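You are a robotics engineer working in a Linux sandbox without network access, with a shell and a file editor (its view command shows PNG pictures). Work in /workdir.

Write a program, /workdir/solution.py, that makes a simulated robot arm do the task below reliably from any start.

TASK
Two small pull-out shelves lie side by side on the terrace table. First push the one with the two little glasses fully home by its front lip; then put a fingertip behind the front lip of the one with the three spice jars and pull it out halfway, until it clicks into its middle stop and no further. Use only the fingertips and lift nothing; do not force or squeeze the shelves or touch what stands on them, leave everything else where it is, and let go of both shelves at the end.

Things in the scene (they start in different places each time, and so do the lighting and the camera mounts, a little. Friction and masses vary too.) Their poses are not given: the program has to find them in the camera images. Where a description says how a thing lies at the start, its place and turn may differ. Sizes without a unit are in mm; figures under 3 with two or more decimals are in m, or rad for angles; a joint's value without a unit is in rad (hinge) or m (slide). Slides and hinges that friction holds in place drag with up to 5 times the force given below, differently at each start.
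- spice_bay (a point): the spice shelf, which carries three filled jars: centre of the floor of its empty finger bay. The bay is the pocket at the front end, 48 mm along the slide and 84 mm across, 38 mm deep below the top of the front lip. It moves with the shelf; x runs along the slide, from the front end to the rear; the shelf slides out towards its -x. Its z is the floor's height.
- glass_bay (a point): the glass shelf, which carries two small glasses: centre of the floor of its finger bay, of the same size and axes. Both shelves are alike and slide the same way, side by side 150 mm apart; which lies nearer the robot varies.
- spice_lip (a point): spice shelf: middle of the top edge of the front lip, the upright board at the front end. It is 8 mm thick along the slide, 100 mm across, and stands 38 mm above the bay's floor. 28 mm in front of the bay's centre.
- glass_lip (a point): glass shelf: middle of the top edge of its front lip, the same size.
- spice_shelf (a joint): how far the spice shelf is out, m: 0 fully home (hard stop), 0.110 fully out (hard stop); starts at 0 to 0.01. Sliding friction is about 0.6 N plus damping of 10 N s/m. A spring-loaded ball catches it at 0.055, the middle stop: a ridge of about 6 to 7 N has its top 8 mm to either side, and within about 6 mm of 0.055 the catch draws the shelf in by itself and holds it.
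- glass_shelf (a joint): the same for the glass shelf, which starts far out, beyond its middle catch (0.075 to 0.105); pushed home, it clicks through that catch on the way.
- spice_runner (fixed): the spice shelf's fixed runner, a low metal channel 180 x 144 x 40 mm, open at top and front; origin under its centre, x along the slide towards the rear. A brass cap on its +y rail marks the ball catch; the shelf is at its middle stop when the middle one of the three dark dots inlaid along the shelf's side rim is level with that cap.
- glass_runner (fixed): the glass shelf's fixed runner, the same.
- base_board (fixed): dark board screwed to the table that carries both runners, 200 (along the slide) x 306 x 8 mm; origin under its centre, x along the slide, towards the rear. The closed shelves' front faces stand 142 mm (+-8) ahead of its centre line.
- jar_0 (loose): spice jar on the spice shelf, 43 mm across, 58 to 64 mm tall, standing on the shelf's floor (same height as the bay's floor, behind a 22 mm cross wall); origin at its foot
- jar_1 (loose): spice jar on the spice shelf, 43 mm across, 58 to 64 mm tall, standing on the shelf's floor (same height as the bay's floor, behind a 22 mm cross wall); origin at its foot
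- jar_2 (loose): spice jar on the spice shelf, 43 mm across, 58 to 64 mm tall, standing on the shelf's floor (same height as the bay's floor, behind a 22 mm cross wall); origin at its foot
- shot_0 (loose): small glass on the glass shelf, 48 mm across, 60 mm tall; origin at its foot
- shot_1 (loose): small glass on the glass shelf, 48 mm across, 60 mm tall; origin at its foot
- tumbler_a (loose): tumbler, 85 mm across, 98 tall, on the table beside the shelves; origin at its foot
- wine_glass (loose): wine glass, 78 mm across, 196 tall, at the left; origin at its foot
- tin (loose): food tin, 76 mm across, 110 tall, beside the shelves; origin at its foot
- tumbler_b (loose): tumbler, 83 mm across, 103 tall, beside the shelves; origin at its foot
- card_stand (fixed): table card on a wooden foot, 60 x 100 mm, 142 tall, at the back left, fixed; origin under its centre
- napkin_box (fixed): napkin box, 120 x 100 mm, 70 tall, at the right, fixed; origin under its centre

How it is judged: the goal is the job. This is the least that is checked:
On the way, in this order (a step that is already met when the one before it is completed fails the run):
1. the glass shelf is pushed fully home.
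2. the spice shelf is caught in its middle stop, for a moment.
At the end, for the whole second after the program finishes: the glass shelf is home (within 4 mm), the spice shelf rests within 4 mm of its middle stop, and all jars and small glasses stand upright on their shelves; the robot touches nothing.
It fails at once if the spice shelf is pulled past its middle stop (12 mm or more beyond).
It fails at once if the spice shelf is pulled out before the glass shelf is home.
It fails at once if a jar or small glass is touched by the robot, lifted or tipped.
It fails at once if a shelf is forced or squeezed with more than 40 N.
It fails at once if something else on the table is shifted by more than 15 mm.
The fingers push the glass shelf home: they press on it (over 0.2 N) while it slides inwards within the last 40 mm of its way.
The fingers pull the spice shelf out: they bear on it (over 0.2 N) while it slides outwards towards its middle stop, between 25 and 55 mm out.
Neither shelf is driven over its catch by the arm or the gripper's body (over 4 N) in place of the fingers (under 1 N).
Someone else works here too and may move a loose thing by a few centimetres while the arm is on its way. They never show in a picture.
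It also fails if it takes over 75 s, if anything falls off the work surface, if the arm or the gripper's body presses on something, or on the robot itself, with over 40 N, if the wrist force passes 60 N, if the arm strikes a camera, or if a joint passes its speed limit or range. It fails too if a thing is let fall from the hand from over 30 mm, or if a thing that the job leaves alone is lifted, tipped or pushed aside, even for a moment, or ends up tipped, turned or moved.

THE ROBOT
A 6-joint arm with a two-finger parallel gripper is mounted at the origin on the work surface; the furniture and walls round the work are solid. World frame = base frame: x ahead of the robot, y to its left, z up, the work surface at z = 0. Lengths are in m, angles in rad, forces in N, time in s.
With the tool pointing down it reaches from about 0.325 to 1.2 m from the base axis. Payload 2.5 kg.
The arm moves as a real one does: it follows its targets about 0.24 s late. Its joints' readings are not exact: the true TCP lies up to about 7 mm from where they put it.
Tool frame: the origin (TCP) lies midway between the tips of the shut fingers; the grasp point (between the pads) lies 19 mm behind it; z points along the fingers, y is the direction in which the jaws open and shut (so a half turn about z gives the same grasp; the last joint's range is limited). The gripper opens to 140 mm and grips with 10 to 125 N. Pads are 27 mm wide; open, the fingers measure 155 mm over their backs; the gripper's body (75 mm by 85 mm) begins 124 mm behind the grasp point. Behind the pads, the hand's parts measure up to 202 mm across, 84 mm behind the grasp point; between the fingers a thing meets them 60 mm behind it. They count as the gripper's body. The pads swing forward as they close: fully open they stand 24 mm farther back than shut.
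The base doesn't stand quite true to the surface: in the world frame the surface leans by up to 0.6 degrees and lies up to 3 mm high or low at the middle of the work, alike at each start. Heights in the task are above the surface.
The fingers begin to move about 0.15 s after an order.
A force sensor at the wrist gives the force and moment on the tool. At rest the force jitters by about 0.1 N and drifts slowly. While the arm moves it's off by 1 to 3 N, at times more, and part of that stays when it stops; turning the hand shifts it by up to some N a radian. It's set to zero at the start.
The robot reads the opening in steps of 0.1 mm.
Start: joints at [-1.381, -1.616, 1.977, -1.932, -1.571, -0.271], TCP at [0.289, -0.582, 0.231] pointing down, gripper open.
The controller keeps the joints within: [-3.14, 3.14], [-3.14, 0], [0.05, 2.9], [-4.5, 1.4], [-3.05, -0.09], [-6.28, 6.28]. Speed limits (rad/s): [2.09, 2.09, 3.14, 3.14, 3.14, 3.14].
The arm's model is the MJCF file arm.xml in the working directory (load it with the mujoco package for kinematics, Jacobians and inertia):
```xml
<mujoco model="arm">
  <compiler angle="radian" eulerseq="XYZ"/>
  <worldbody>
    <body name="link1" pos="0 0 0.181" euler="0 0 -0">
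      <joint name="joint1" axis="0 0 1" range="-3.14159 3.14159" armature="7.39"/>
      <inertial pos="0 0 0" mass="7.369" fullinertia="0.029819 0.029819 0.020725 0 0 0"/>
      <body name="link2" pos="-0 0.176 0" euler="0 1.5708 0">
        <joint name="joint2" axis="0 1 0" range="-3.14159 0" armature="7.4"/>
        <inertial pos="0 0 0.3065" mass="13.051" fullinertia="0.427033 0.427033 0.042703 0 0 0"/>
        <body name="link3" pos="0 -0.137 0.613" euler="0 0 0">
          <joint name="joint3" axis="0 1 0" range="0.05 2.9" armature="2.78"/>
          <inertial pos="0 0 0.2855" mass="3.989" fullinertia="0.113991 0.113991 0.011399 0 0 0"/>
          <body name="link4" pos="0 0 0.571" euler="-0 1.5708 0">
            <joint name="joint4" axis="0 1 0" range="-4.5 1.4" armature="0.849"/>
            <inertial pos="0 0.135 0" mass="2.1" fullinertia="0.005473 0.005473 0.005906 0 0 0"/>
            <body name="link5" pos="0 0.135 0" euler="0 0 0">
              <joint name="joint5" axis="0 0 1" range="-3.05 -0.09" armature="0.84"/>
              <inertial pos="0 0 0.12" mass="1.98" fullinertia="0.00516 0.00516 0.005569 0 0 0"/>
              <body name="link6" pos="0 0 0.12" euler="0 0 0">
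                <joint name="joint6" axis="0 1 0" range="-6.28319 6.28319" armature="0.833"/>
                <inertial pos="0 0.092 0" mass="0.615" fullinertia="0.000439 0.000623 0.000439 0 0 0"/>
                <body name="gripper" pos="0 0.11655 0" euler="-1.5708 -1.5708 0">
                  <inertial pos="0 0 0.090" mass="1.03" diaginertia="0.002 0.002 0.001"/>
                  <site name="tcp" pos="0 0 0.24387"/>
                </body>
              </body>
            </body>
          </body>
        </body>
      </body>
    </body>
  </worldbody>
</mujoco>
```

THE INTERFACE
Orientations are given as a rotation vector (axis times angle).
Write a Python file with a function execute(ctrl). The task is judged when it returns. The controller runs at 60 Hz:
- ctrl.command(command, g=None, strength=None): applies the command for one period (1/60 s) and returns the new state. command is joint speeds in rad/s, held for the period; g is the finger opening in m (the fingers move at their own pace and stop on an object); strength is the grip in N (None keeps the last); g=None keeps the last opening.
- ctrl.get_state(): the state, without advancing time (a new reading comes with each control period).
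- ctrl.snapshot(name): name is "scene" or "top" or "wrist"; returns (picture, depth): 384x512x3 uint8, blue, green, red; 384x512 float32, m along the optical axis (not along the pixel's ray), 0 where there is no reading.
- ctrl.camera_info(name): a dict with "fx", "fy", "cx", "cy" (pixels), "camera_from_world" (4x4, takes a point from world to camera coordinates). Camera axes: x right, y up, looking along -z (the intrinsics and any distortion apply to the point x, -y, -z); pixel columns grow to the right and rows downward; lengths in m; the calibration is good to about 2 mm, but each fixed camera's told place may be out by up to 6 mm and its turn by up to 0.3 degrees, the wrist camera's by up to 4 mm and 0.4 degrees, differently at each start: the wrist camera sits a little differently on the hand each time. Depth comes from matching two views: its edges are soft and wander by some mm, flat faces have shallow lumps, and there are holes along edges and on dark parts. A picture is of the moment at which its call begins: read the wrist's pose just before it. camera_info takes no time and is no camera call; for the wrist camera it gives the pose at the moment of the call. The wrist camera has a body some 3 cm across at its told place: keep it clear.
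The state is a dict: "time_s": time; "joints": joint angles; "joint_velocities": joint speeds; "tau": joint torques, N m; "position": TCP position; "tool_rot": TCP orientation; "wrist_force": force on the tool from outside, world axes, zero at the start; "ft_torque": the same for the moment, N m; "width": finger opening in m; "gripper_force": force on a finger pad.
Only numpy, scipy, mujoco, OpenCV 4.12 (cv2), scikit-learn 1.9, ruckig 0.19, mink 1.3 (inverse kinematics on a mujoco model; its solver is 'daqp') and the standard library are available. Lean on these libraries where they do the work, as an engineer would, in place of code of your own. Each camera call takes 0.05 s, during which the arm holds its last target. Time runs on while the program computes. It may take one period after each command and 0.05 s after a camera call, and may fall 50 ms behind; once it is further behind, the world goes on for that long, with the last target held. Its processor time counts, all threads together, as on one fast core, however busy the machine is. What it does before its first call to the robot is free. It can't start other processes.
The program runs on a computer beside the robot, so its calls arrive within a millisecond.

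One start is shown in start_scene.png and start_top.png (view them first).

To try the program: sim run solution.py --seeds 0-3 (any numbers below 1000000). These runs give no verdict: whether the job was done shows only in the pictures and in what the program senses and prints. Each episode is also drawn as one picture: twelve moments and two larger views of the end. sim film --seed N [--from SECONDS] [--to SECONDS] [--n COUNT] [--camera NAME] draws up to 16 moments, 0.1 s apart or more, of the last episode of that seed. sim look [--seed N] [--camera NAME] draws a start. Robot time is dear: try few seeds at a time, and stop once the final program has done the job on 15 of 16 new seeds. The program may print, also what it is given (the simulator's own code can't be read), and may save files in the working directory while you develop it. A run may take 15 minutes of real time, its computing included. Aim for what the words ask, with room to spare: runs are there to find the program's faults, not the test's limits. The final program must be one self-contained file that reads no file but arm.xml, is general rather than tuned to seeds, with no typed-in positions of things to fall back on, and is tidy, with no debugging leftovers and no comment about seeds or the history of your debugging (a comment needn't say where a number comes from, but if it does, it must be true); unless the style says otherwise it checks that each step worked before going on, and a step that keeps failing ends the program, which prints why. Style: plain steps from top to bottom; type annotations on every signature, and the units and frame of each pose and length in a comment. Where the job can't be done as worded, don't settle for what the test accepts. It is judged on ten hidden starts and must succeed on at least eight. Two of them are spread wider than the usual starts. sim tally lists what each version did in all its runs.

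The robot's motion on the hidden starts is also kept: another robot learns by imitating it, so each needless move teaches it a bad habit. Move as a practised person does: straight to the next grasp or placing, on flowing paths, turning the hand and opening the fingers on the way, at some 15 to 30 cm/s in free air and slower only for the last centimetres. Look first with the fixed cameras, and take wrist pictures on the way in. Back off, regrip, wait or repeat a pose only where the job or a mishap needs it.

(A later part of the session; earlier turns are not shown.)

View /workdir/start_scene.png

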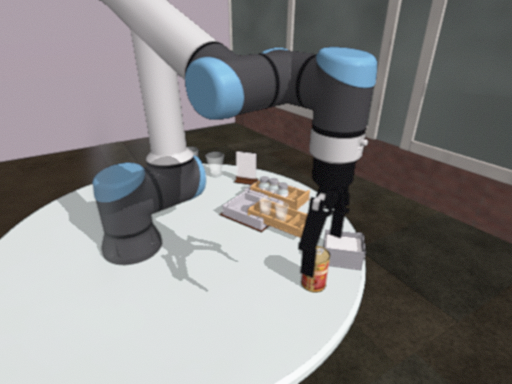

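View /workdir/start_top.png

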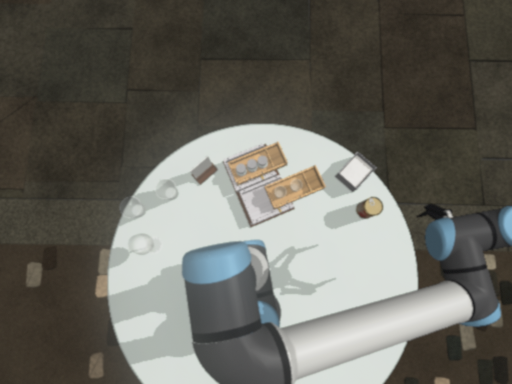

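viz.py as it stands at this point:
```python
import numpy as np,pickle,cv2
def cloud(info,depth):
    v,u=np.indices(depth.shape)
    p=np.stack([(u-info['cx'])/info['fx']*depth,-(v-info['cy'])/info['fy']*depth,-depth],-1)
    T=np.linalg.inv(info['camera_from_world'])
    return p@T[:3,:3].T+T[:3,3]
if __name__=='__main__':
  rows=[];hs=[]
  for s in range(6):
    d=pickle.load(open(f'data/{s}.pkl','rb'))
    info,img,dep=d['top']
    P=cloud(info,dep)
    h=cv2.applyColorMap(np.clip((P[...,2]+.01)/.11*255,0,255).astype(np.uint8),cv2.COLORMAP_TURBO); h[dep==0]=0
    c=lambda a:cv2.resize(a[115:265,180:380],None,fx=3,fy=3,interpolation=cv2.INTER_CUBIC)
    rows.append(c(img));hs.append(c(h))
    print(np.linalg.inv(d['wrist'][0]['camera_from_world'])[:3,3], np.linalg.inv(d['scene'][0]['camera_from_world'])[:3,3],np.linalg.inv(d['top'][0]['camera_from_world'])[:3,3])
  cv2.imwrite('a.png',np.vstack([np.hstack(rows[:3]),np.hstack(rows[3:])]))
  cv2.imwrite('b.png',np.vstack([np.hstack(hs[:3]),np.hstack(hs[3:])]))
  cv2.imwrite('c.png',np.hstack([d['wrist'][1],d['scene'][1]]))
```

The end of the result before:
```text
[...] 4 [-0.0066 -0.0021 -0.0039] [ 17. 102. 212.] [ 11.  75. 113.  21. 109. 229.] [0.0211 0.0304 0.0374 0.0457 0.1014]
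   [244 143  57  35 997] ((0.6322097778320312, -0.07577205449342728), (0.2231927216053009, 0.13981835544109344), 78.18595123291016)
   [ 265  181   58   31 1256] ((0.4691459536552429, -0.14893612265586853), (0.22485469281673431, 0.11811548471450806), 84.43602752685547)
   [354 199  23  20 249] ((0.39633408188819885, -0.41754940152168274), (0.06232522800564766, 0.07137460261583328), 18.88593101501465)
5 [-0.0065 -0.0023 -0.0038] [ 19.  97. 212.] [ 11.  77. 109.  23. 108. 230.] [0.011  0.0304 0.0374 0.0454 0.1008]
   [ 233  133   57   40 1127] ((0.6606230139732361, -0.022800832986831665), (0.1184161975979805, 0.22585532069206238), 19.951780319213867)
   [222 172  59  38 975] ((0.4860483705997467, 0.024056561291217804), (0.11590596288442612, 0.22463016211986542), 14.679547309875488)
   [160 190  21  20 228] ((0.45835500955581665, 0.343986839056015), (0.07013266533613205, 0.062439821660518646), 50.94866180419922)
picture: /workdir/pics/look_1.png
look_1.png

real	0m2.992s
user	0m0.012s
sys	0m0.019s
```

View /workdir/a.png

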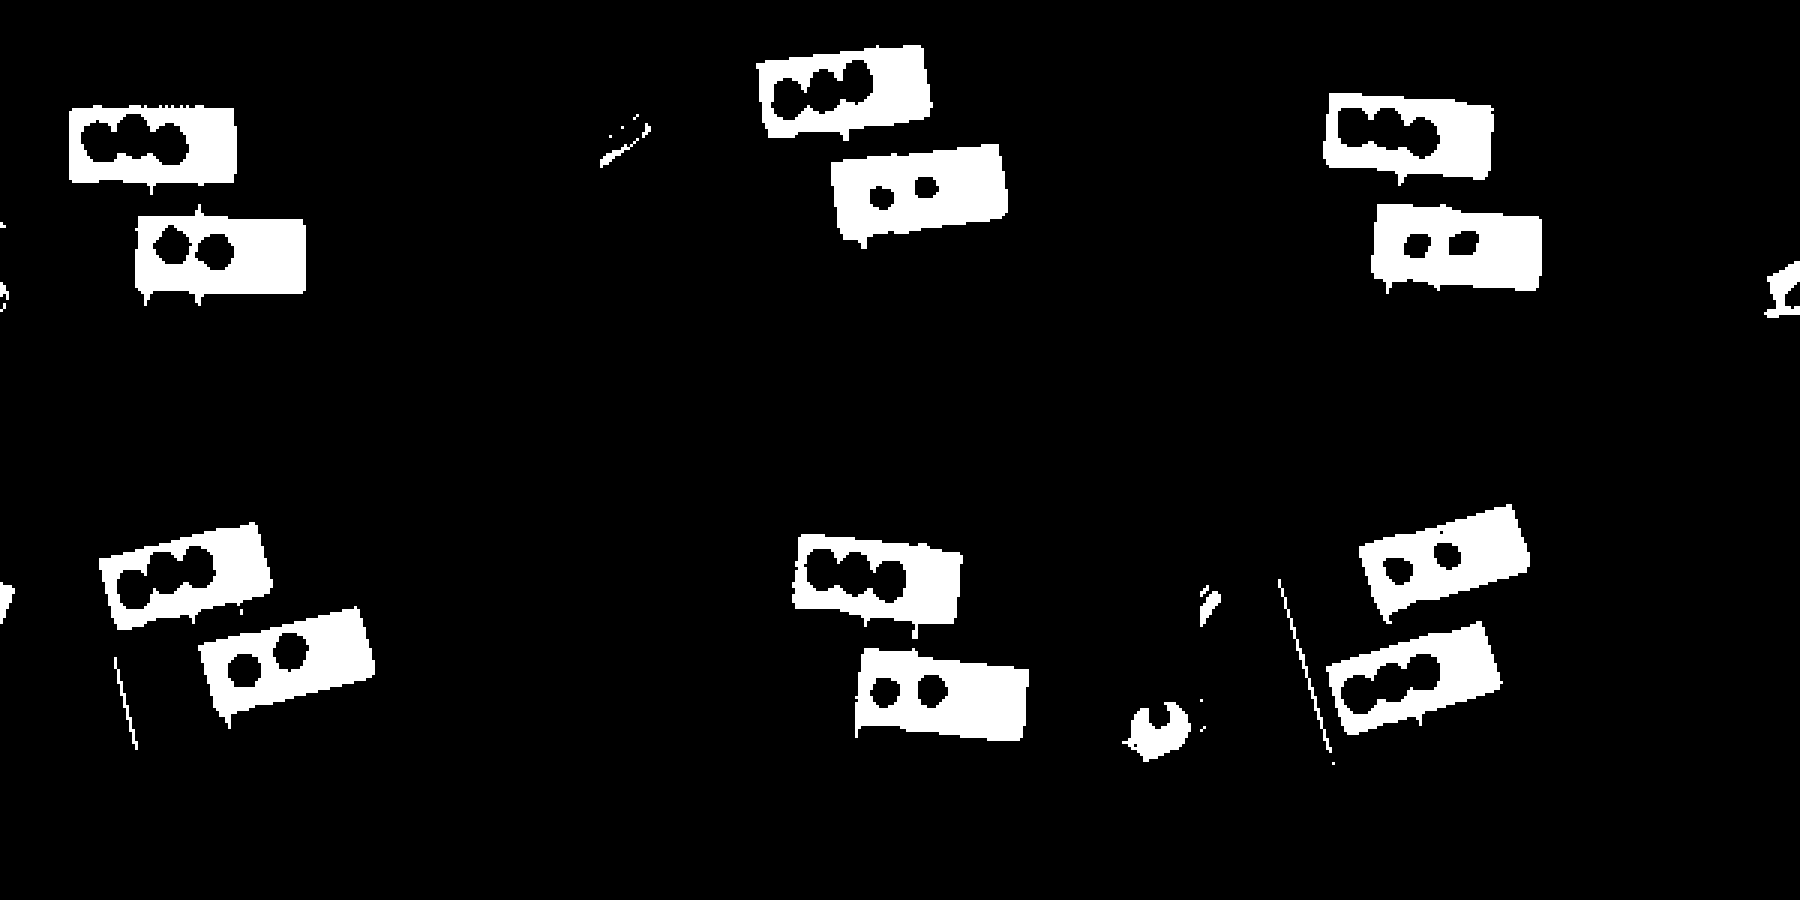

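```bash
cd /workdir; mkdir -p looks; for s in $(seq 10 39); do f=$(sim look --seed $s --camera top | sed 's/picture: //'); mv $f looks/$s.png; done; python -c "
import cv2,numpy as np
ims=[cv2.imread(f'looks/{s}.png') for s in range(10,40)]
print(ims[0].shape)
k=ims[0].shape[1]/512
c=[cv2.resize(i[int(105*k):int(275*k),int(130*k):int(430*k)],(375,212),interpolation=cv2.INTER_AREA) for i in ims]
cv2.imwrite('a.png',np.vstack([np.hstack(c[i:i+5]) for i in range(0,30,5)]))"; sim tally
```

View /workdir/a.png

```text
(384, 512, 3)
version 1, grab.py: 6 runs, on seeds 0-5; peak wrist force 0 N, highest fall 0 mm, largest shift of a thing to be left alone 0 mm
The program as it stands hasn't run.
```

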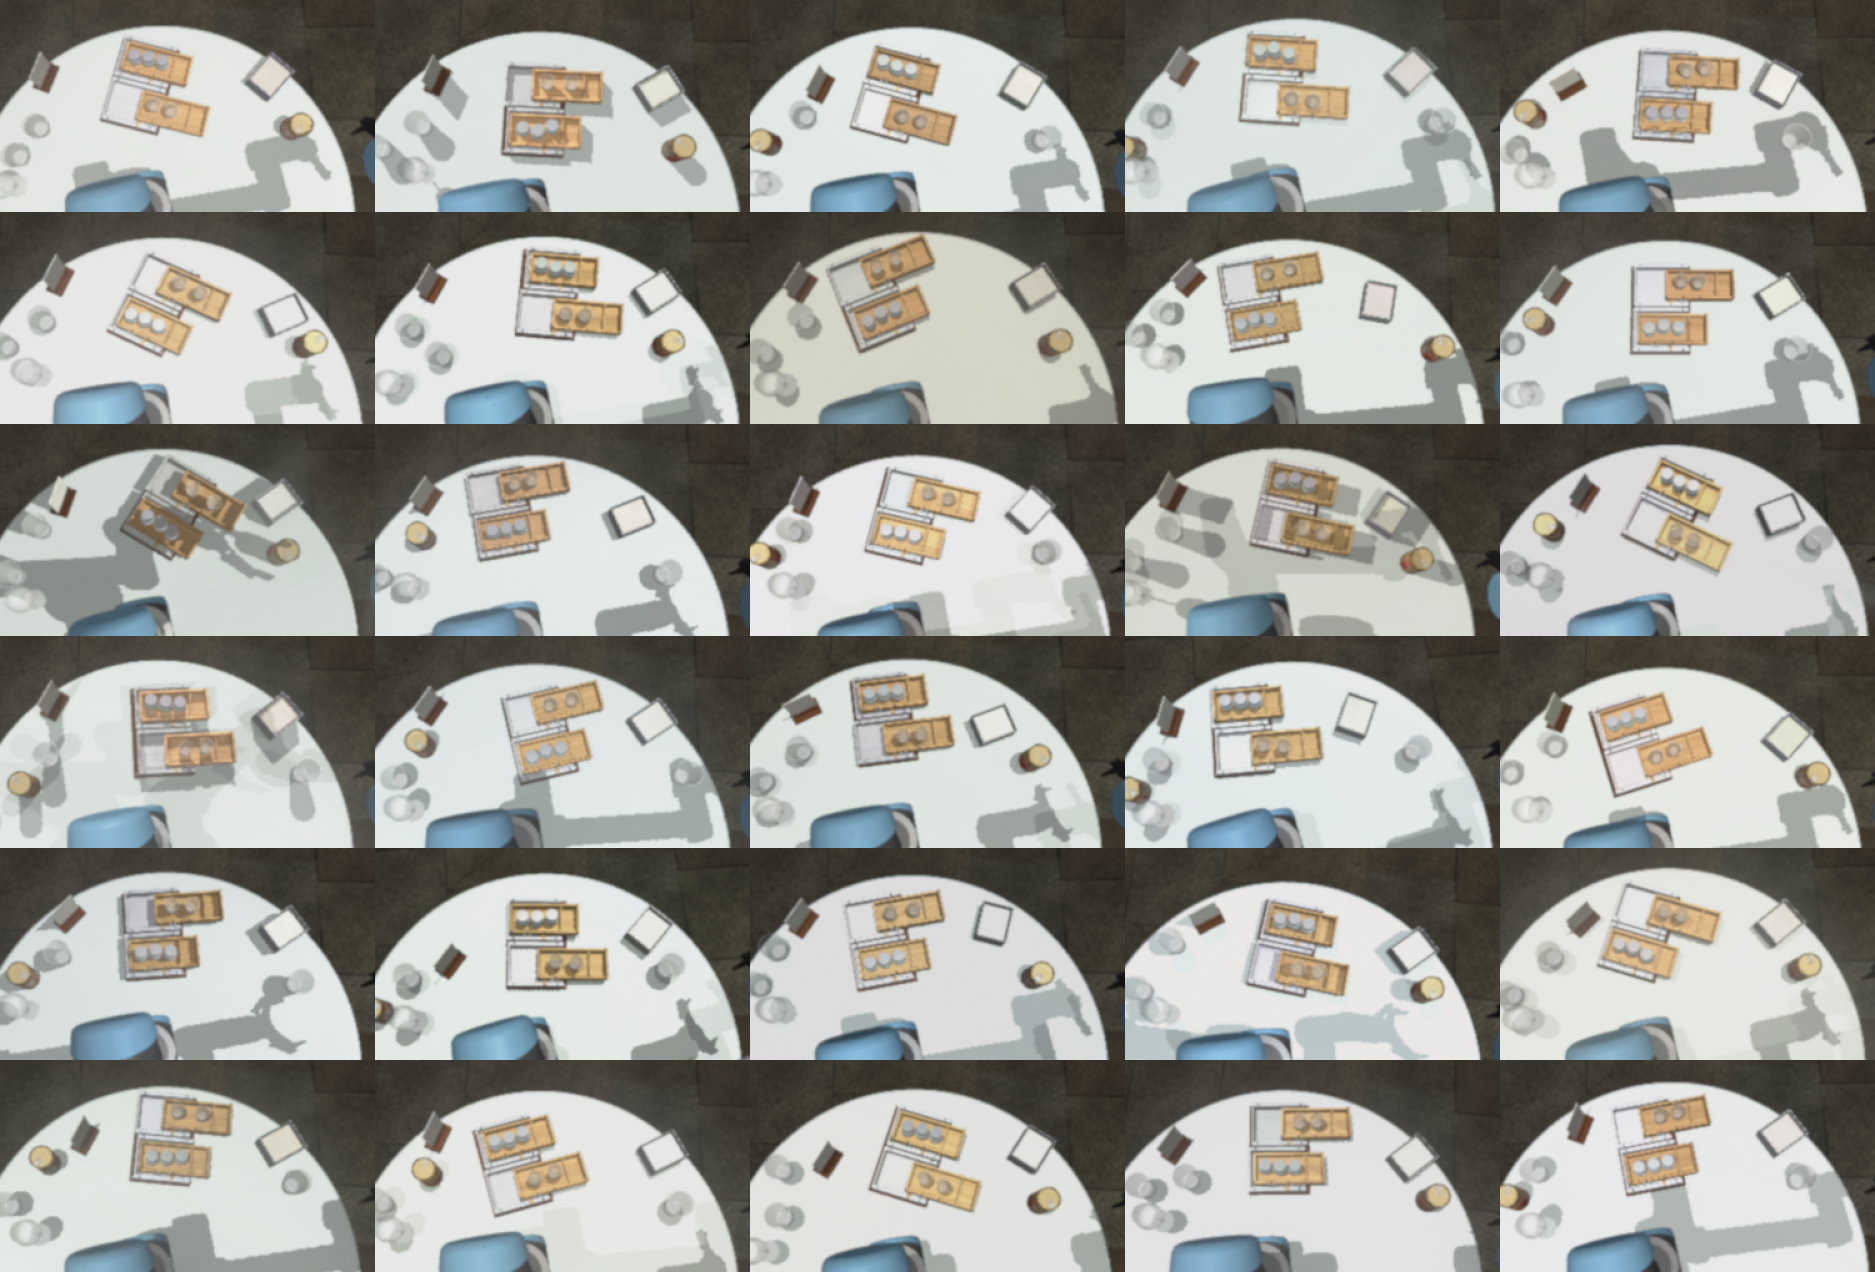

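```bash
cd /workdir; cat > explore.py <<'E'
import numpy as np, pickle, cv2, mujoco, mink, time
from ruckig import Ruckig, InputParameter, OutputParameter, Result
from scipy.spatial.transform import Rotation as Rot
DT=1/60
model=mujoco.MjModel.from_xml_path('arm.xml')
def onplane(info,uv,z):
    T=np.linalg.inv(info['camera_from_world'])
    r=np.c_[(uv[:,0]-info['cx'])/info['fx'],-(uv[:,1]-info['cy'])/info['fy'],-np.ones(len(uv))]@T[:3,:3].T
    return (T[:3,3]+r*((z-T[2,3])/r[:,2])[:,None])[:,:2]
def coarse(info,img,dep):
    hsv=cv2.cvtColor(img,cv2.COLOR_BGR2HSV)
    m=((hsv[...,0]>=8)&(hsv[...,0]<=25)&(hsv[...,1]>70)&(hsv[...,2]>70)&(dep<1.6)).astype(np.uint8)
    cs,_=cv2.findContours(m,cv2.RETR_EXTERNAL,cv2.CHAIN_APPROX_NONE)
    R=[]
    for c in sorted(cs,key=cv2.contourArea)[-2:]:
        f=np.zeros_like(m);cv2.drawContours(f,[c],0,1,-1)
        f=cv2.morphologyEx(f,cv2.MORPH_OPEN,np.ones((5,5)))
        v,u=np.nonzero(f);p=onplane(info,np.c_[u,v],.045)
        R.append((m[f>0].mean(),p.mean(0),np.linalg.eigh(np.cov(p.T))[1][:,1]))
    R.sort(key=lambda r:r[0])
    o=R[1][2]*np.sign(R[1][2]@(R[1][1]-R[0][1]))
    return R[1][1]+.111*o,R[0][1]+.111*o,o
def execute(ctrl):
    s=ctrl.get_state();log=[];shots=[]
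    top=(ctrl.camera_info('top'),)+tuple(ctrl.snapshot('top'))
    g,sp,o=coarse(*top);yaw=np.arctan2(o[1],o[0]);print(g,sp,np.degrees(yaw))
    cfg=mink.Configuration(model);cfg.update(s['joints'])
    task=mink.FrameTask('tcp','site',1.,1.)
    R=Rot.from_rotvec(s['tool_rot']).as_matrix()
    otg=Ruckig(4,DT);i=InputParameter(4);out=OutputParameter(4)
    i.current_position=[*s['position'],np.arctan2(R[1,0],R[0,0])]
    i.max_velocity=[.25,.25,.2,1];i.max_acceleration=[.6,.6,.6,2];i.max_jerk=[3,3,3,10]
    def step():
        r=otg.update(i,out);out.pass_to_input(i);p=out.new_position
        task.set_target(mink.SE3.from_rotation_and_translation(mink.SO3.from_rpy_radians(np.pi,0,p[3]),np.array(p[:3])))
        v=mink.solve_ik(cfg,[task],DT,'daqp',1e-6);cfg.integrate_inplace(v,DT)
        st=ctrl.command(v,g=0.,strength=40);log.append((p,cfg.q.copy(),st));return r
    def shot():
        st=ctrl.get_state();shots.append((st,ctrl.camera_info('wrist'))+tuple(ctrl.snapshot('wrist')))
    def go(p,at=None):
        i.target_position=[*p,yaw];n=0
        while step()==Result.Working:
            n+=1
            if at and np.linalg.norm(np.array(i.current_position[:3])-p)<at[0]: at.pop(0);shot()
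        for _ in range(40):step()
        shot()
    go(np.r_[g+.025*o,.16],[.2,.1,.03])
    go(np.r_[g+.025*o,.09])
    go(np.r_[g+.025*o,.13])
    go(np.r_[sp-.03*o,.13],[.05])
    pickle.dump(dict(top=top,log=log,shots=shots,g=g,sp=sp,o=o),open(f'data/e_{int(g[0]*1e4)}.pkl','wb'))
E
sim run explore.py --seeds 20,14; ls data pics
```

```text
seed 20: ran (9.25 s)
  peaks (forces smoothed over 0.04 s; joint_speed as a share of its limit): {'wrist_N': 1.22, 'joint_speed': 0.42}
  printed:
    [ 0.52028995 -0.27302618] [ 0.43200913 -0.13267311] -121.72278969770079
seed 14: ran (9.2 s)
  peaks (forces smoothed over 0.04 s; joint_speed as a share of its limit): {'wrist_N': 1.42, 'joint_speed': 0.29}
  printed:
    [ 0.60721233 -0.24342132] [ 0.463573   -0.15280987] -93.79622564088733
seed 14 drawn, picture: /workdir/pics/film_8_14.png
seed 20 drawn, picture: /workdir/pics/film_8_20.png
2 run
data:
0.pkl
1.pkl
2.pkl
3.pkl
4.pkl
5.pkl
e_5202.pkl
e_6072.pkl

pics:
film_8_14.png
film_8_20.png
look_1.png
```

```bash
cd /workdir; cat > t2.py <<'E'
import numpy as np,pickle,cv2,glob
from viz import cloud
np.set_printoptions(precision=4,suppress=True,linewidth=150)
for n,f in zip('ab',sorted(glob.glob('data/e_*'))):
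    d=pickle.load(open(f,'rb'));ims=[];hs=[]
    for st,info,img,dep in d['shots']:
        P=cloud(info,dep)
        h=cv2.applyColorMap(np.clip((P[...,2]+.01)/.11*255,0,255).astype(np.uint8),cv2.COLORMAP_TURBO); h[dep==0]=0
        ims.append(img);hs.append(h);print(st['time_s'],st['position'],st['width'],st['wrist_force'])
    k=[0,2,3,4],[7]
    cv2.imwrite(n+'.png',np.vstack([np.hstack([ims[i] for i in (1,3,4,7)]),np.hstack([hs[i] for i in (1,3,4,7)])]))
E
python t2.py; python -c "import matplotlib; print(matplotlib.__version__)"
```

View /workdir/a.png

View /workdir/b.png

View /workdir/pics/film_8_14.png

```text
0.8833 [ 0.3512 -0.5079  0.209 ] 0.0 [-1.1589 -1.2704  1.2137]
1.2667 [ 0.4086 -0.4245  0.193 ] 0.0 [-1.4422  1.4283 -1.1105]
1.5833 [ 0.4547 -0.3574  0.1802] 0.0 [ 1.6286 -2.5166 -0.2998]
2.65 [ 0.5071 -0.2943  0.16  ] 0.0 [ 2.3156 -0.6074  0.0544]
4.2833 [ 0.5071 -0.2943  0.09  ] 0.0 [ 2.418  -0.7963  0.0731]
5.7667 [ 0.5072 -0.2943  0.13  ] 0.0 [ 2.4618 -0.5828  0.0197]
6.7 [ 0.4798 -0.2074  0.1304] 0.0 [1.013  0.8256 0.4967]
7.9 [ 0.4478 -0.1072  0.13  ] 0.0 [ 2.5285 -0.5951  0.005 ]
1.0667 [ 0.4093 -0.4649  0.2025] 0.0 [-0.748   0.7351 -1.0109]
1.4 [ 0.4822 -0.3926  0.1898] 0.0 [-2.4405 -0.4971  1.0156]
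1.6833 [ 0.5413 -0.3339  0.1794] 0.0 [ 0.481   0.3289 -1.6245]
2.75 [ 0.6055 -0.2684  0.16  ] 0.0 [-0.0971  0.0513 -0.0809]
4.3833 [ 0.6055 -0.2684  0.09  ] 0.0 [-0.1817  0.6225  0.1334]
5.8667 [ 0.6055 -0.2684  0.13  ] 0.0 [-0.1991  0.134  -0.5706]
6.6833 [ 0.5488 -0.2094  0.1308] 0.0 [0.8541 1.0151 0.9272]
7.85 [ 0.4656 -0.1229  0.13  ] 0.0 [-0.1728  0.1075 -0.1661]
Traceback (most recent call last):
  File "<string>", line 1, in <module>
    import matplotlib; print(matplotlib.__version__)
    ^^^^^^^^^^^^^^^^^
ModuleNotFoundError: No module named 'matplotlib'
```

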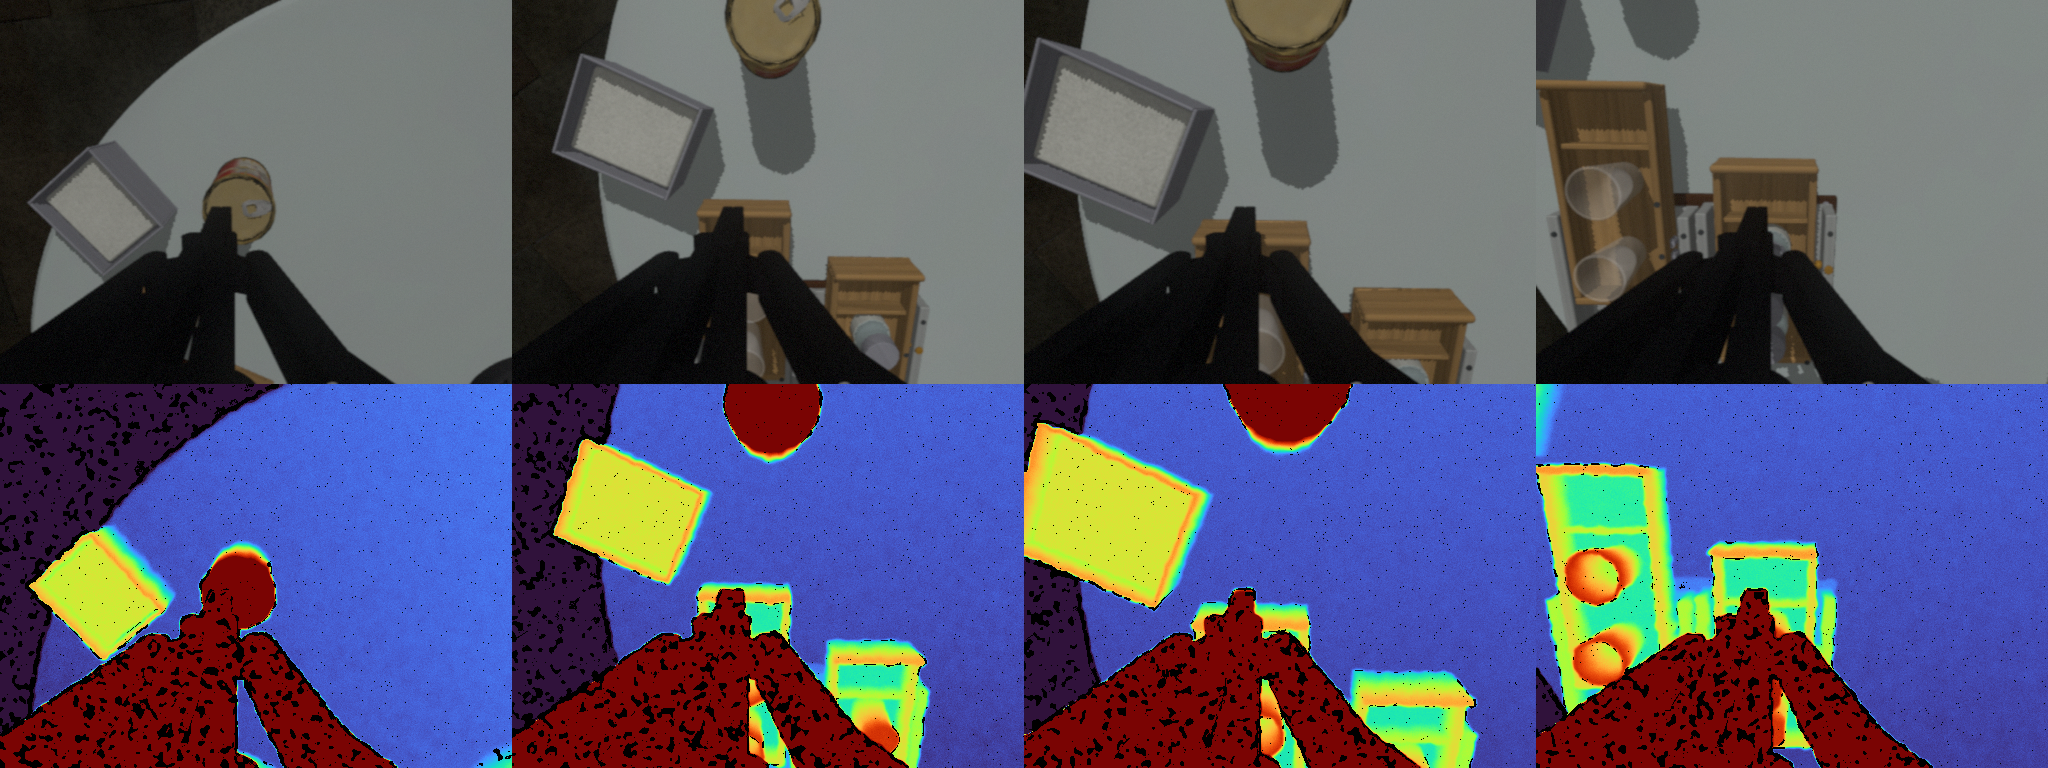

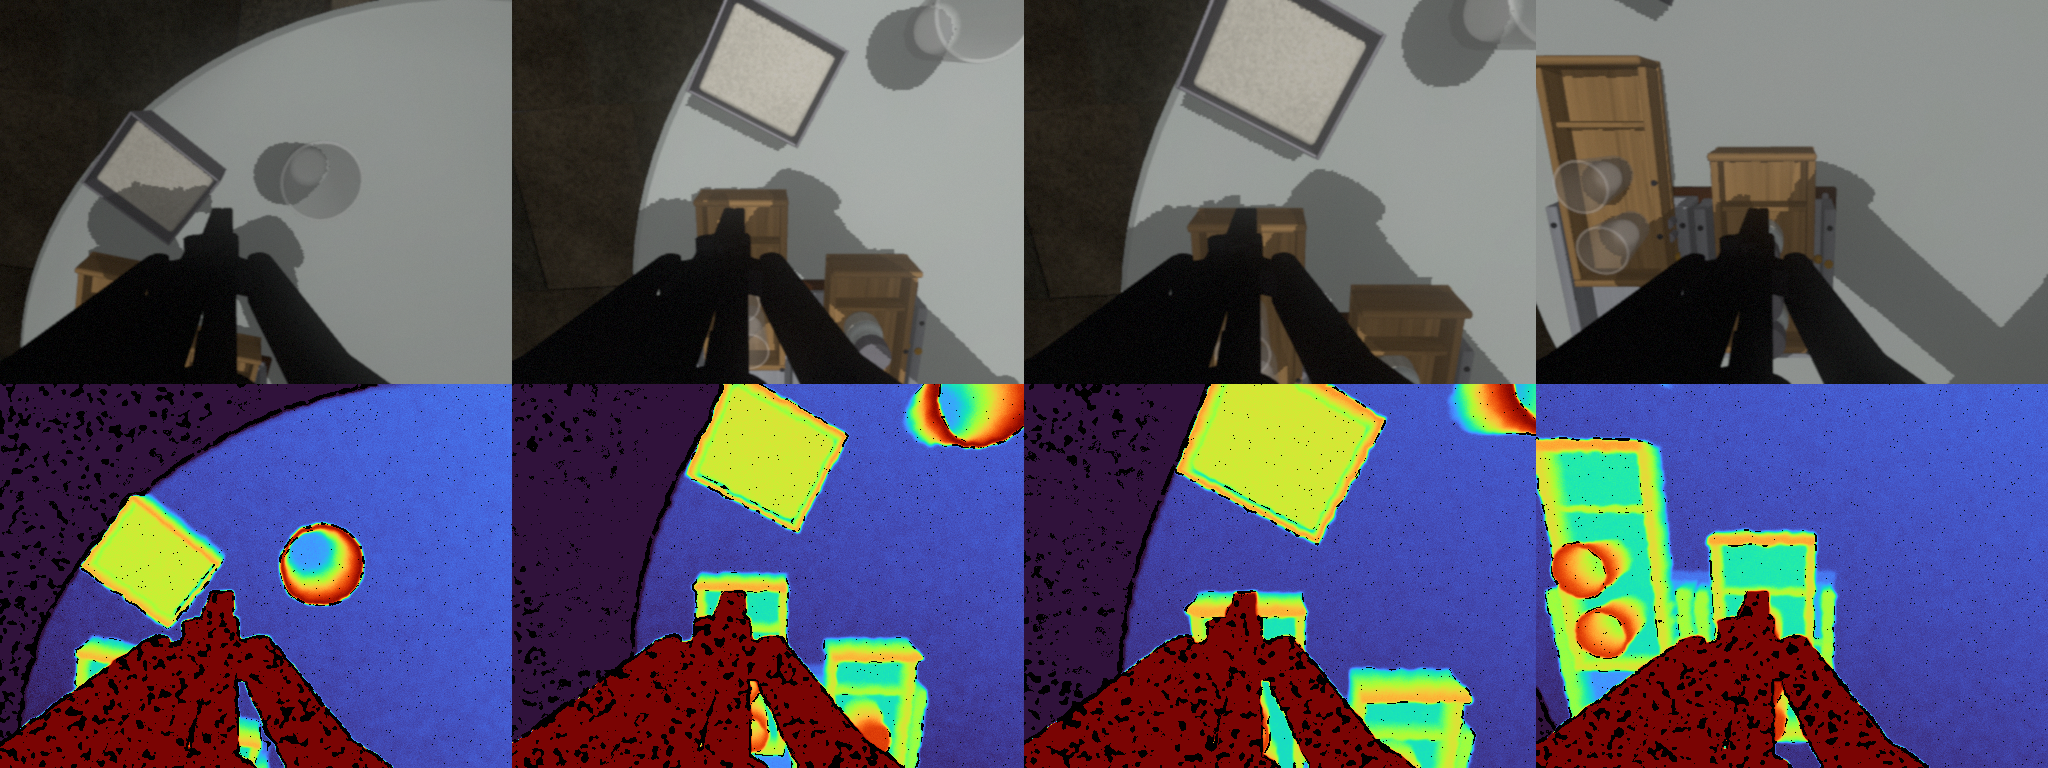

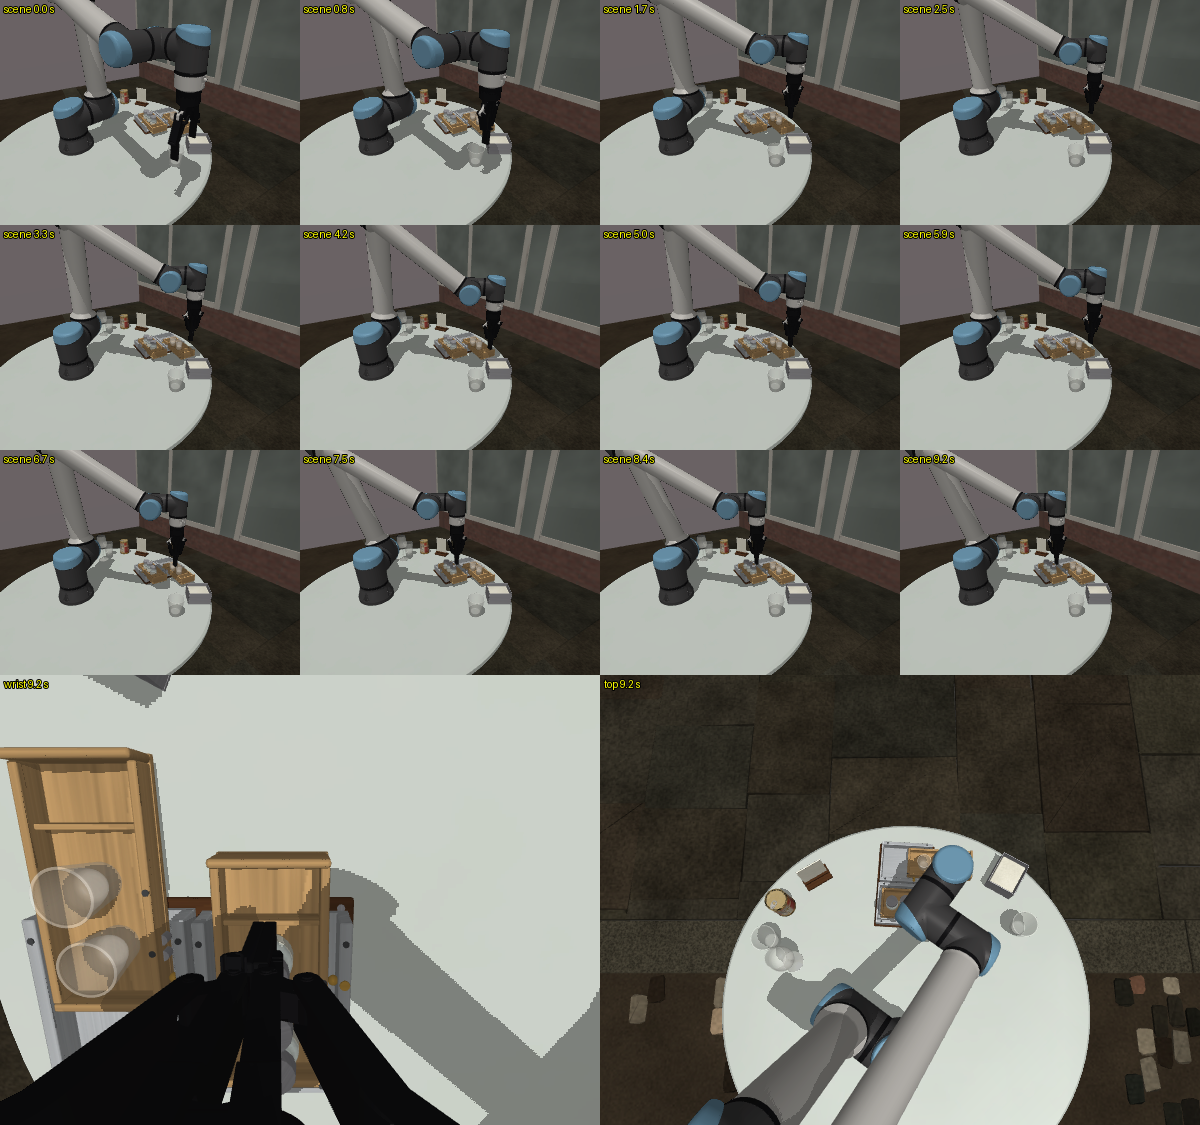

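```bash
cd /workdir; cat > t3.py <<'E'
import numpy as np,pickle,cv2,glob
from viz import cloud
from scipy.spatial.transform import Rotation as Rot
np.set_printoptions(precision=1,suppress=True,linewidth=220)
crops=[]
for f in sorted(glob.glob('data/e_*')):
    d=pickle.load(open(f,'rb'));o=d['o'];a=np.array([-o[1],o[0]])
    for k,c in ((2,'g'),(3,'g'),(4,'g'),(5,'g'),(3,'sp'),(6,'sp'),(7,'sp')):
        st,info,img,dep=d['shots'][k]
        P=cloud(info,dep)[dep>0];P=P[P[:,2]<.085]
        u=(P[:,:2]-d[c])@o;v=(P[:,:2]-d[c])@a
        m=(abs(v)<.036)
        print(k,c,np.array([np.median(P[m&(u>x)&(u<x+.003),2])*1e3 if (m&(u>x)&(u<x+.003)).sum()>3 else np.nan for x in np.arange(-.075,.02,.003)]))
    st,info,img,dep=d['shots'][7]
    R=Rot.from_rotvec(st['tool_rot']).as_matrix()
    T=info['camera_from_world']
    big=cv2.resize(np.clip(img[130:290,150:310]*1.8,0,255).astype(np.uint8),None,fx=5,fy=5,interpolation=cv2.INTER_CUBIC)
    for x in(-.0135,.0135):
      for y in (-.0075,.0075):
        p=T[:3,:3]@(st['position']+R@[x,y,0])+T[:3,3]
        uu=info['cx']+info['fx']*p[0]/-p[2];vv=info['cy']-info['fy']*p[1]/-p[2];print(uu,vv)
        cv2.circle(big,(int((uu-150+.5)*5),int((vv-130+.5)*5)),3,(0,0,255),-1)
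    crops.append(big)
    Q=(cloud(info,dep)[dep>0]-st['position'])@R*1e3
    for z in range(-100,5,8):
        m=(Q[:,2]>z)&(Q[:,2]<z+8)&(abs(Q[:,0])<60)&(abs(Q[:,1])<90)
        if m.sum():print(z,np.percentile(Q[m,0],[5,50,95]),np.percentile(Q[m,1],[2,98]))
    L=d['log'];t=np.array([l[2]['time_s'] for l in L]);ref=np.array([l[0][:3] for l in L]);act=np.array([l[2]['position'] for l in L])
    print('dt',np.unique(np.round(np.diff(t)*1e3),return_counts=True))
    for i in range(0,130,3): print('%.3f'%t[i],(ref[i]-ref[0])*1e3,(act[i]-ref[0])*1e3,(act[i+1]-act[i])/(t[i+1]-t[i])*1e3,L[i][2]['wrist_force'],'%.3f'%L[i][2]['width']) if f.endswith('6072.pkl') else 0
    # delay + first-order fit
    best=[]
    for dl in np.arange(0,.25,1/120):
      for tau in np.arange(.01,.25,.01):
        tt=np.arange(t[0],t[-1],1/240);r=np.interp(tt-dl,t,ref[:,0]);from scipy.signal import lfilter
        al=np.exp(-1/240/tau);y=lfilter([1-al],[1,-al],r-r[0])+r[0]
        best.append((np.std(np.interp(t,tt,y)-act[:,0])*1e3,dl,tau))
    print(min(best))
cv2.imwrite('a.png',np.hstack(crops))
E
python t3.py
```

View /workdir/a.png

```text
2 g [ nan  nan  nan  nan  nan  nan  nan  nan  nan  nan  nan  nan  nan  nan  nan  nan  nan  nan  nan  nan  nan  nan  nan  nan  nan  nan  nan  nan  nan  nan  nan 21.9]
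3 g [ nan  nan  nan  nan  nan  nan 37.5 31.  29.3 29.  28.9 29.  28.9 29.  29.3 29.  29.5 30.  31.3 37.5 43.8 53.6 60.4 65.8 10.5 38.2 34.2 -0.1 -0.2 -0.4 -0.5  0. ]
4 g [58.4 69.4 70.2 67.1 62.6 74.7 79.6 75.9  nan  nan  nan  nan  nan  nan  nan 30.2 29.8 33.7 38.5 42.4 48.1 57.6 59.3  7.3  7.5 42.9  7.8 -0.4 -0.4 -0.2 -0.3 -0.3]
5 g [81.6 83.7 83.   nan  nan  nan  nan  nan  nan 30.2 29.4 29.2 29.5 29.2 29.5 29.3 29.2 29.7 33.9 39.8 45.  52.7 57.6 63.9 11.8 43.2  0.  -0.1 -0.3 -0.1 -0.5 -0.1]
3 sp [64.2 62.8 49.2 43.1 44.6 48.  42.6 32.6 28.4 28.5 28.4 28.3 28.6 28.3 28.6 30.1 33.6 37.  41.  46.1 49.1 55.6 59.1  1.2 12.1 49.  35.8 -1.  -1.  -1.  -1.  -0.9]
6 sp [55.9 59.4 51.  43.3 45.4 48.4 41.6 31.1 29.1 28.7 28.9 28.7 29.  28.8 29.1 28.9 29.6 31.8 38.3 41.8 50.  55.1 61.2 63.4 19.3 46.1 -0.9 -0.5 -0.9 -0.5 -1.  -0.5]
7 sp [52.  42.5 41.6 40.6 46.6 50.4 41.  29.7 29.5 29.7 29.9 29.7 29.6 29.7 29.7 29.6 29.7 29.8 29.9 30.8 37.7 48.3 60.3 67.2 65.9 37.9  0.1 -0.1 -0.1 -0.1  0.3  0.2]
213.0149070678132 238.49060813962893
233.05663603223007 238.47647276336744
211.87140182898935 203.92991575327935
232.4791691939987 203.91660114486064
-100 [-8.4 11.  12.4] [-38.1  33.4]
-92 [-8.2  8.  12.3] [-31.7  31.2]
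-84 [-6.  10.3 12.6] [-34.5  28.7]
-76 [-9.3 11.7 17.4] [-34.9  30.7]
-68 [-13.9  11.4  16. ] [-44.1  28.2]
-60 [-2.1 12.3 13.3] [-41.4  20.9]
-52 [-4.8 12.4 14.1] [-39.9  26.9]
-44 [-5.3 12.6 13.9] [-43.   20.5]
-36 [-8.  12.6 13.5] [-48.1  10.8]
-28 [-10.7  12.6  13.1] [-36.2   7.5]
-20 [-16.4  12.7  13.2] [-35.7   9.8]
-12 [-12.3  12.   13.3] [-37.8  14. ]
-4 [-27.4  10.6  11.8] [-72.8  16.3]
4 [-30.4 -10.    9.3] [-63.1  20.6]
dt (array([17., 67.]), array([442,   7]))
(np.float64(0.300945589978899), np.float64(0.09166666666666666), np.float64(0.14))
2 g [ nan  nan  nan  nan  nan  nan  nan  nan  nan  nan  nan  nan  nan  nan  nan  nan  nan  nan  nan 27.1 30.5 32.2 38.3 41.3 46.6 52.  55.5 -0.3  5.1 45.7 32.8 -3.5]
3 g [ nan  nan  nan 26.9 26.8 29.4 33.7 38.5 43.5 46.8 45.9 33.4 26.9 26.8 27.1 26.8 26.9 27.3 27.1 27.4 27.3 27.2 29.  33.4 40.1 51.4 55.2 63.5 64.5 43.  -1.7 -2.9]
4 g [62.5 45.6 50.8 52.3 54.7  nan  nan  nan  nan  nan  nan  nan  nan  nan 27.2 27.3 27.3 27.1 27.  26.9 27.3 29.3 34.6 40.  48.7 54.9 59.4 62.8 10.5 42.7 -2.6 -2.6]
5 g [76.1  nan  nan  nan  nan  nan  nan  nan  nan  nan 33.6 30.6 26.9 27.1 27.2 27.1 27.3 27.  27.4 27.2 27.4 27.5 29.9 35.7 43.4 50.4 56.8 63.2  8.9 39.6 -2.1 -2.7]
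3 sp [52.3 61.1 58.3 58.2 44.  33.8 37.  39.2 43.7 46.1 38.8 27.9 26.4 26.4 26.4 26.7 26.6 26.4 27.2 29.7 34.1 38.2 41.6 45.6 51.6 55.8 -0.7  1.9 51.8 42.  -3.  -3.1]
6 sp [26.7 27.5 47.7 53.  42.2 33.3 37.8 40.4 44.6 47.8 38.6 27.6 27.1 27.2 27.1 27.3 27.1 27.6 27.1 27.3 27.8 30.8 37.4 42.2 49.5 54.6 61.1  9.  45.8 42.  -2.2 -2.3]
7 sp [28.7 28.7 28.5 28.5 28.3 28.5 32.3 38.5 44.1 48.8 37.4 28.4 28.2 28.3 28.1 28.4 28.5 28.4 28.3 28.3 28.5 28.4 28.7 29.  32.4 43.2 59.  66.2 64.8 35.2 -1.1 -1.1]
213.0264333495563 238.48136789460582
233.06746203818338 238.46737783183116
211.88333336799582 203.9216547010931
232.49036671936494 203.90845805012947
-100 [-10.9   9.3  10.3] [-39.3  34.8]
-92 [-10.1   8.4  10. ] [-34.   33.1]
-84 [-10.1   5.6  10.5] [-32.1  29.1]
-76 [-1.3  9.8 16.4] [-32.7  28.1]
-68 [-18.6   9.4  14.8] [-36.   35.1]
-60 [-8.1 10.7 11.8] [-44.2  36.7]
-52 [-25.    9.4  11.5] [-41.4  34.7]
-44 [-7.1 10.1 11.3] [-40.2  21.9]
-36 [-15.   10.3  11.6] [-42.6  36.6]
-28 [-11.7  10.8  11.6] [-24.5  12.7]
-20 [-12.   11.2  11.7] [-28.3  31.9]
-12 [-26.9  11.   11.7] [-51.7  33.6]
-4 [-34.   -2.1  10.7] [-67.2  38.8]
4 [-29.6   2.9   8.1] [-52.7  33.8]
dt (array([17., 67.]), array([439,   7]))
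0.067 [0. 0. 0.] [-0.  0. -0.] [-0.4  0.1 -0.3] [ 0. -0.  0.] 0.140
0.117 [ 0.1  0.1 -0.1] [-0.  0. -0.] [ 0.2 -0.2  0.2] [-0.  -0.1 -0. ] 0.140
0.167 [ 0.8  0.8 -0.8] [-0.  0. -0.] [ 0.6  0.1 -0.8] [-0.1 -0.  -0.1] 0.140
0.217 [ 2.3  2.3 -2.2] [ 0.1  0.1 -0. ] [ 0.9  1.4 -1.8] [-0.1 -0.2 -0.3] 0.138
0.267 [ 5.1  5.1 -4.2] [ 0.2  0.2 -0.2] [ 6.4  5.1 -5. ] [-0.1 -0.4 -0.4] 0.126
0.317 [ 9.3  9.3 -6.3] [ 0.6  0.6 -0.6] [ 15.9  15.  -13.2] [-0.1 -1.1  0.1] 0.114
0.367 [15.1 15.1 -8.5] [ 1.6  1.5 -1.4] [ 29.   28.5 -21.1] [ 0.4 -0.2 -0.4] 0.101
0.417 [ 22.3  22.3 -10.7] [ 3.4  3.3 -2.5] [ 48.5  46.5 -26.6] [-0.5 -0.2  0.2] 0.088
0.467 [ 31.1  31.1 -12.9] [ 6.1  6.  -4. ] [ 70.7  69.6 -34. ] [-1.1 -0.4  1. ] 0.076
0.517 [ 41.3  41.2 -15. ] [10.1  9.9 -5.8] [ 96.1  94.9 -36.8] [-1.7  0.8 -0.8] 0.064
0.567 [ 52.6  52.5 -17.2] [15.3 15.  -7.6] [122.6 120.1 -38.7] [-0.1 -1.  -0.8] 0.051
0.617 [ 64.6  64.5 -19.4] [21.9 21.5 -9.6] [150.1 149.1 -43.4] [-1.7 -0.4 -0.5] 0.038
0.667 [ 77.1  76.8 -21.5] [ 29.8  29.2 -11.7] [176.7 170.6 -39.7] [-1.6 -0.1  1.1] 0.026
0.717 [ 89.6  89.1 -23.7] [ 39.   38.1 -13.7] [199.  192.1 -41.8] [-1.8  0.3 -0.6] 0.013
0.767 [102.1 101.5 -25.9] [ 49.2  48.  -15.8] [215.9 209.1 -42.3] [-2.6  1.9  1.1] 0.002
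0.817 [114.6 113.8 -28. ] [ 60.2  58.6 -17.9] [228.1 222.2 -43.7] [0.1 1.6 0.9] 0.000
0.867 [127.1 126.1 -30.2] [ 71.7  69.8 -20.1] [236.5 230.3 -42.9] [-0.6  1.2  0.3] 0.000
0.917 [139.6 138.5 -32.4] [ 83.6  81.3 -22.2] [242.1 235.2 -41.7] [-0.4  1.1 -1.5] 0.000
0.967 [152.1 150.8 -34.5] [ 95.7  93.1 -24.4] [244.9 240.9 -43.7] [-0.5  0.9  0.2] 0.000
1.017 [164.6 163.2 -36.7] [107.9 105.2 -26.6] [247.4 243.3 -43.1] [-0.7  1.7  0.4] 0.000
1.067 [177.1 175.5 -38.9] [120.2 117.3 -28.7] [247.9 243.7 -43.2] [-0.7  0.7 -1. ] 0.000
1.167 [189.6 187.9 -41. ] [144.7 141.4 -33. ] [218.9 221.6 -39.4] [ 0.3 -0.1 -0.6] 0.000
1.217 [202.1 200.2 -43.2] [155.  151.9 -34.9] [195.4 197.2 -33.7] [-0.3  0.2 -0.5] 0.000
1.267 [214.6 212.6 -45.4] [164.8 161.7 -36.6] [199.9 198.4 -34.4] [-1.8  0.7 -1.2] 0.000
1.317 [227.1 224.9 -47.5] [174.9 171.7 -38.3] [212.4 209.3 -36.1] [ 0.1 -1.  -1.8] 0.000
1.367 [239.6 237.2 -49.7] [185.7 182.3 -40.2] [223.  218.7 -38.9] [-1.9 -0.7  0.3] 0.000
1.467 [252.  249.5 -51.9] [208.7 204.8 -44.1] [233.3 230.4 -41.8] [ 0.8 -2.3  0.7] 0.000
1.517 [264.1 261.5 -54.1] [219.8 215.9 -46.1] [199.1 202.1 -35.3] [ 2.8  0.4 -0.4] 0.000
1.567 [275.4 272.7 -56.2] [229.4 225.6 -47.8] [190.1 190.7 -33.3] [ 0.7 -0.6 -1. ] 0.000
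1.617 [285.5 282.9 -58.4] [239.  235.2 -49.5] [196.6 195.3 -33.6] [ 0.4 -0.7 -1.3] 0.000
1.667 [294.3 291.6 -60.6] [248.9 245.  -51.2] [202.3 200.3 -36.6] [ 0.3 -0.  -2.4] 0.000
1.767 [301.5 298.9 -62.7] [268.8 264.7 -55. ] [182.1 185.6 -39.5] [ 2.7  1.7 -1. ] 0.000
1.817 [307.2 304.6 -64.9] [277.2 273.4 -56.8] [149.5 154.3 -34.1] [ 2.8 -0.4  0.4] 0.000
1.867 [311.5 308.8 -67.1] [284.4 280.8 -58.5] [134.7 138.  -31.2] [-0.2 -0.3  0.5] 0.000
1.917 [314.2 311.6 -69. ] [291.  287.4 -60.1] [123.1 125.9 -36.3] [ 0.6 -0.4 -0.3] 0.000
1.967 [315.7 313.1 -70.4] [296.9 293.5 -61.9] [108.6 110.6 -37.5] [-0.   0.9 -1.3] 0.000
2.017 [316.4 313.7 -71.1] [302.  298.7 -63.8] [ 89.9  93.5 -37.9] [ 0.3  1.5 -1. ] 0.000
2.067 [316.5 313.9 -71.2] [306.1 303.1 -65.7] [ 70.2  73.4 -34.6] [0.9 1.4 0.6] 0.000
2.117 [316.5 313.9 -71.2] [309.4 306.4 -67.3] [ 52.   54.7 -27.7] [ 0.2  0.4 -0.5] 0.000
2.167 [316.5 313.9 -71.2] [311.7 308.9 -68.6] [ 36.4  39.3 -20.6] [ 0.4  0.9 -0.4] 0.000
2.217 [316.5 313.9 -71.2] [313.3 310.6 -69.5] [ 24.7  25.8 -13.8] [0.  1.  0.2] 0.000
2.267 [316.5 313.9 -71.2] [314.4 311.8 -70.1] [16.9 16.8 -8.9] [ 0.1  0.9 -0.2] 0.000
2.317 [316.5 313.9 -71.2] [315.1 312.5 -70.5] [11.1 10.7 -6.2] [-0.3  0.4  0. ] 0.000
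2.367 [316.5 313.9 -71.2] [315.6 313.  -70.7] [ 7.2  7.1 -3.7] [-0.3  0.2  0.2] 0.000
(np.float64(0.4250002402060171), np.float64(0.11666666666666667), np.float64(0.12))
```

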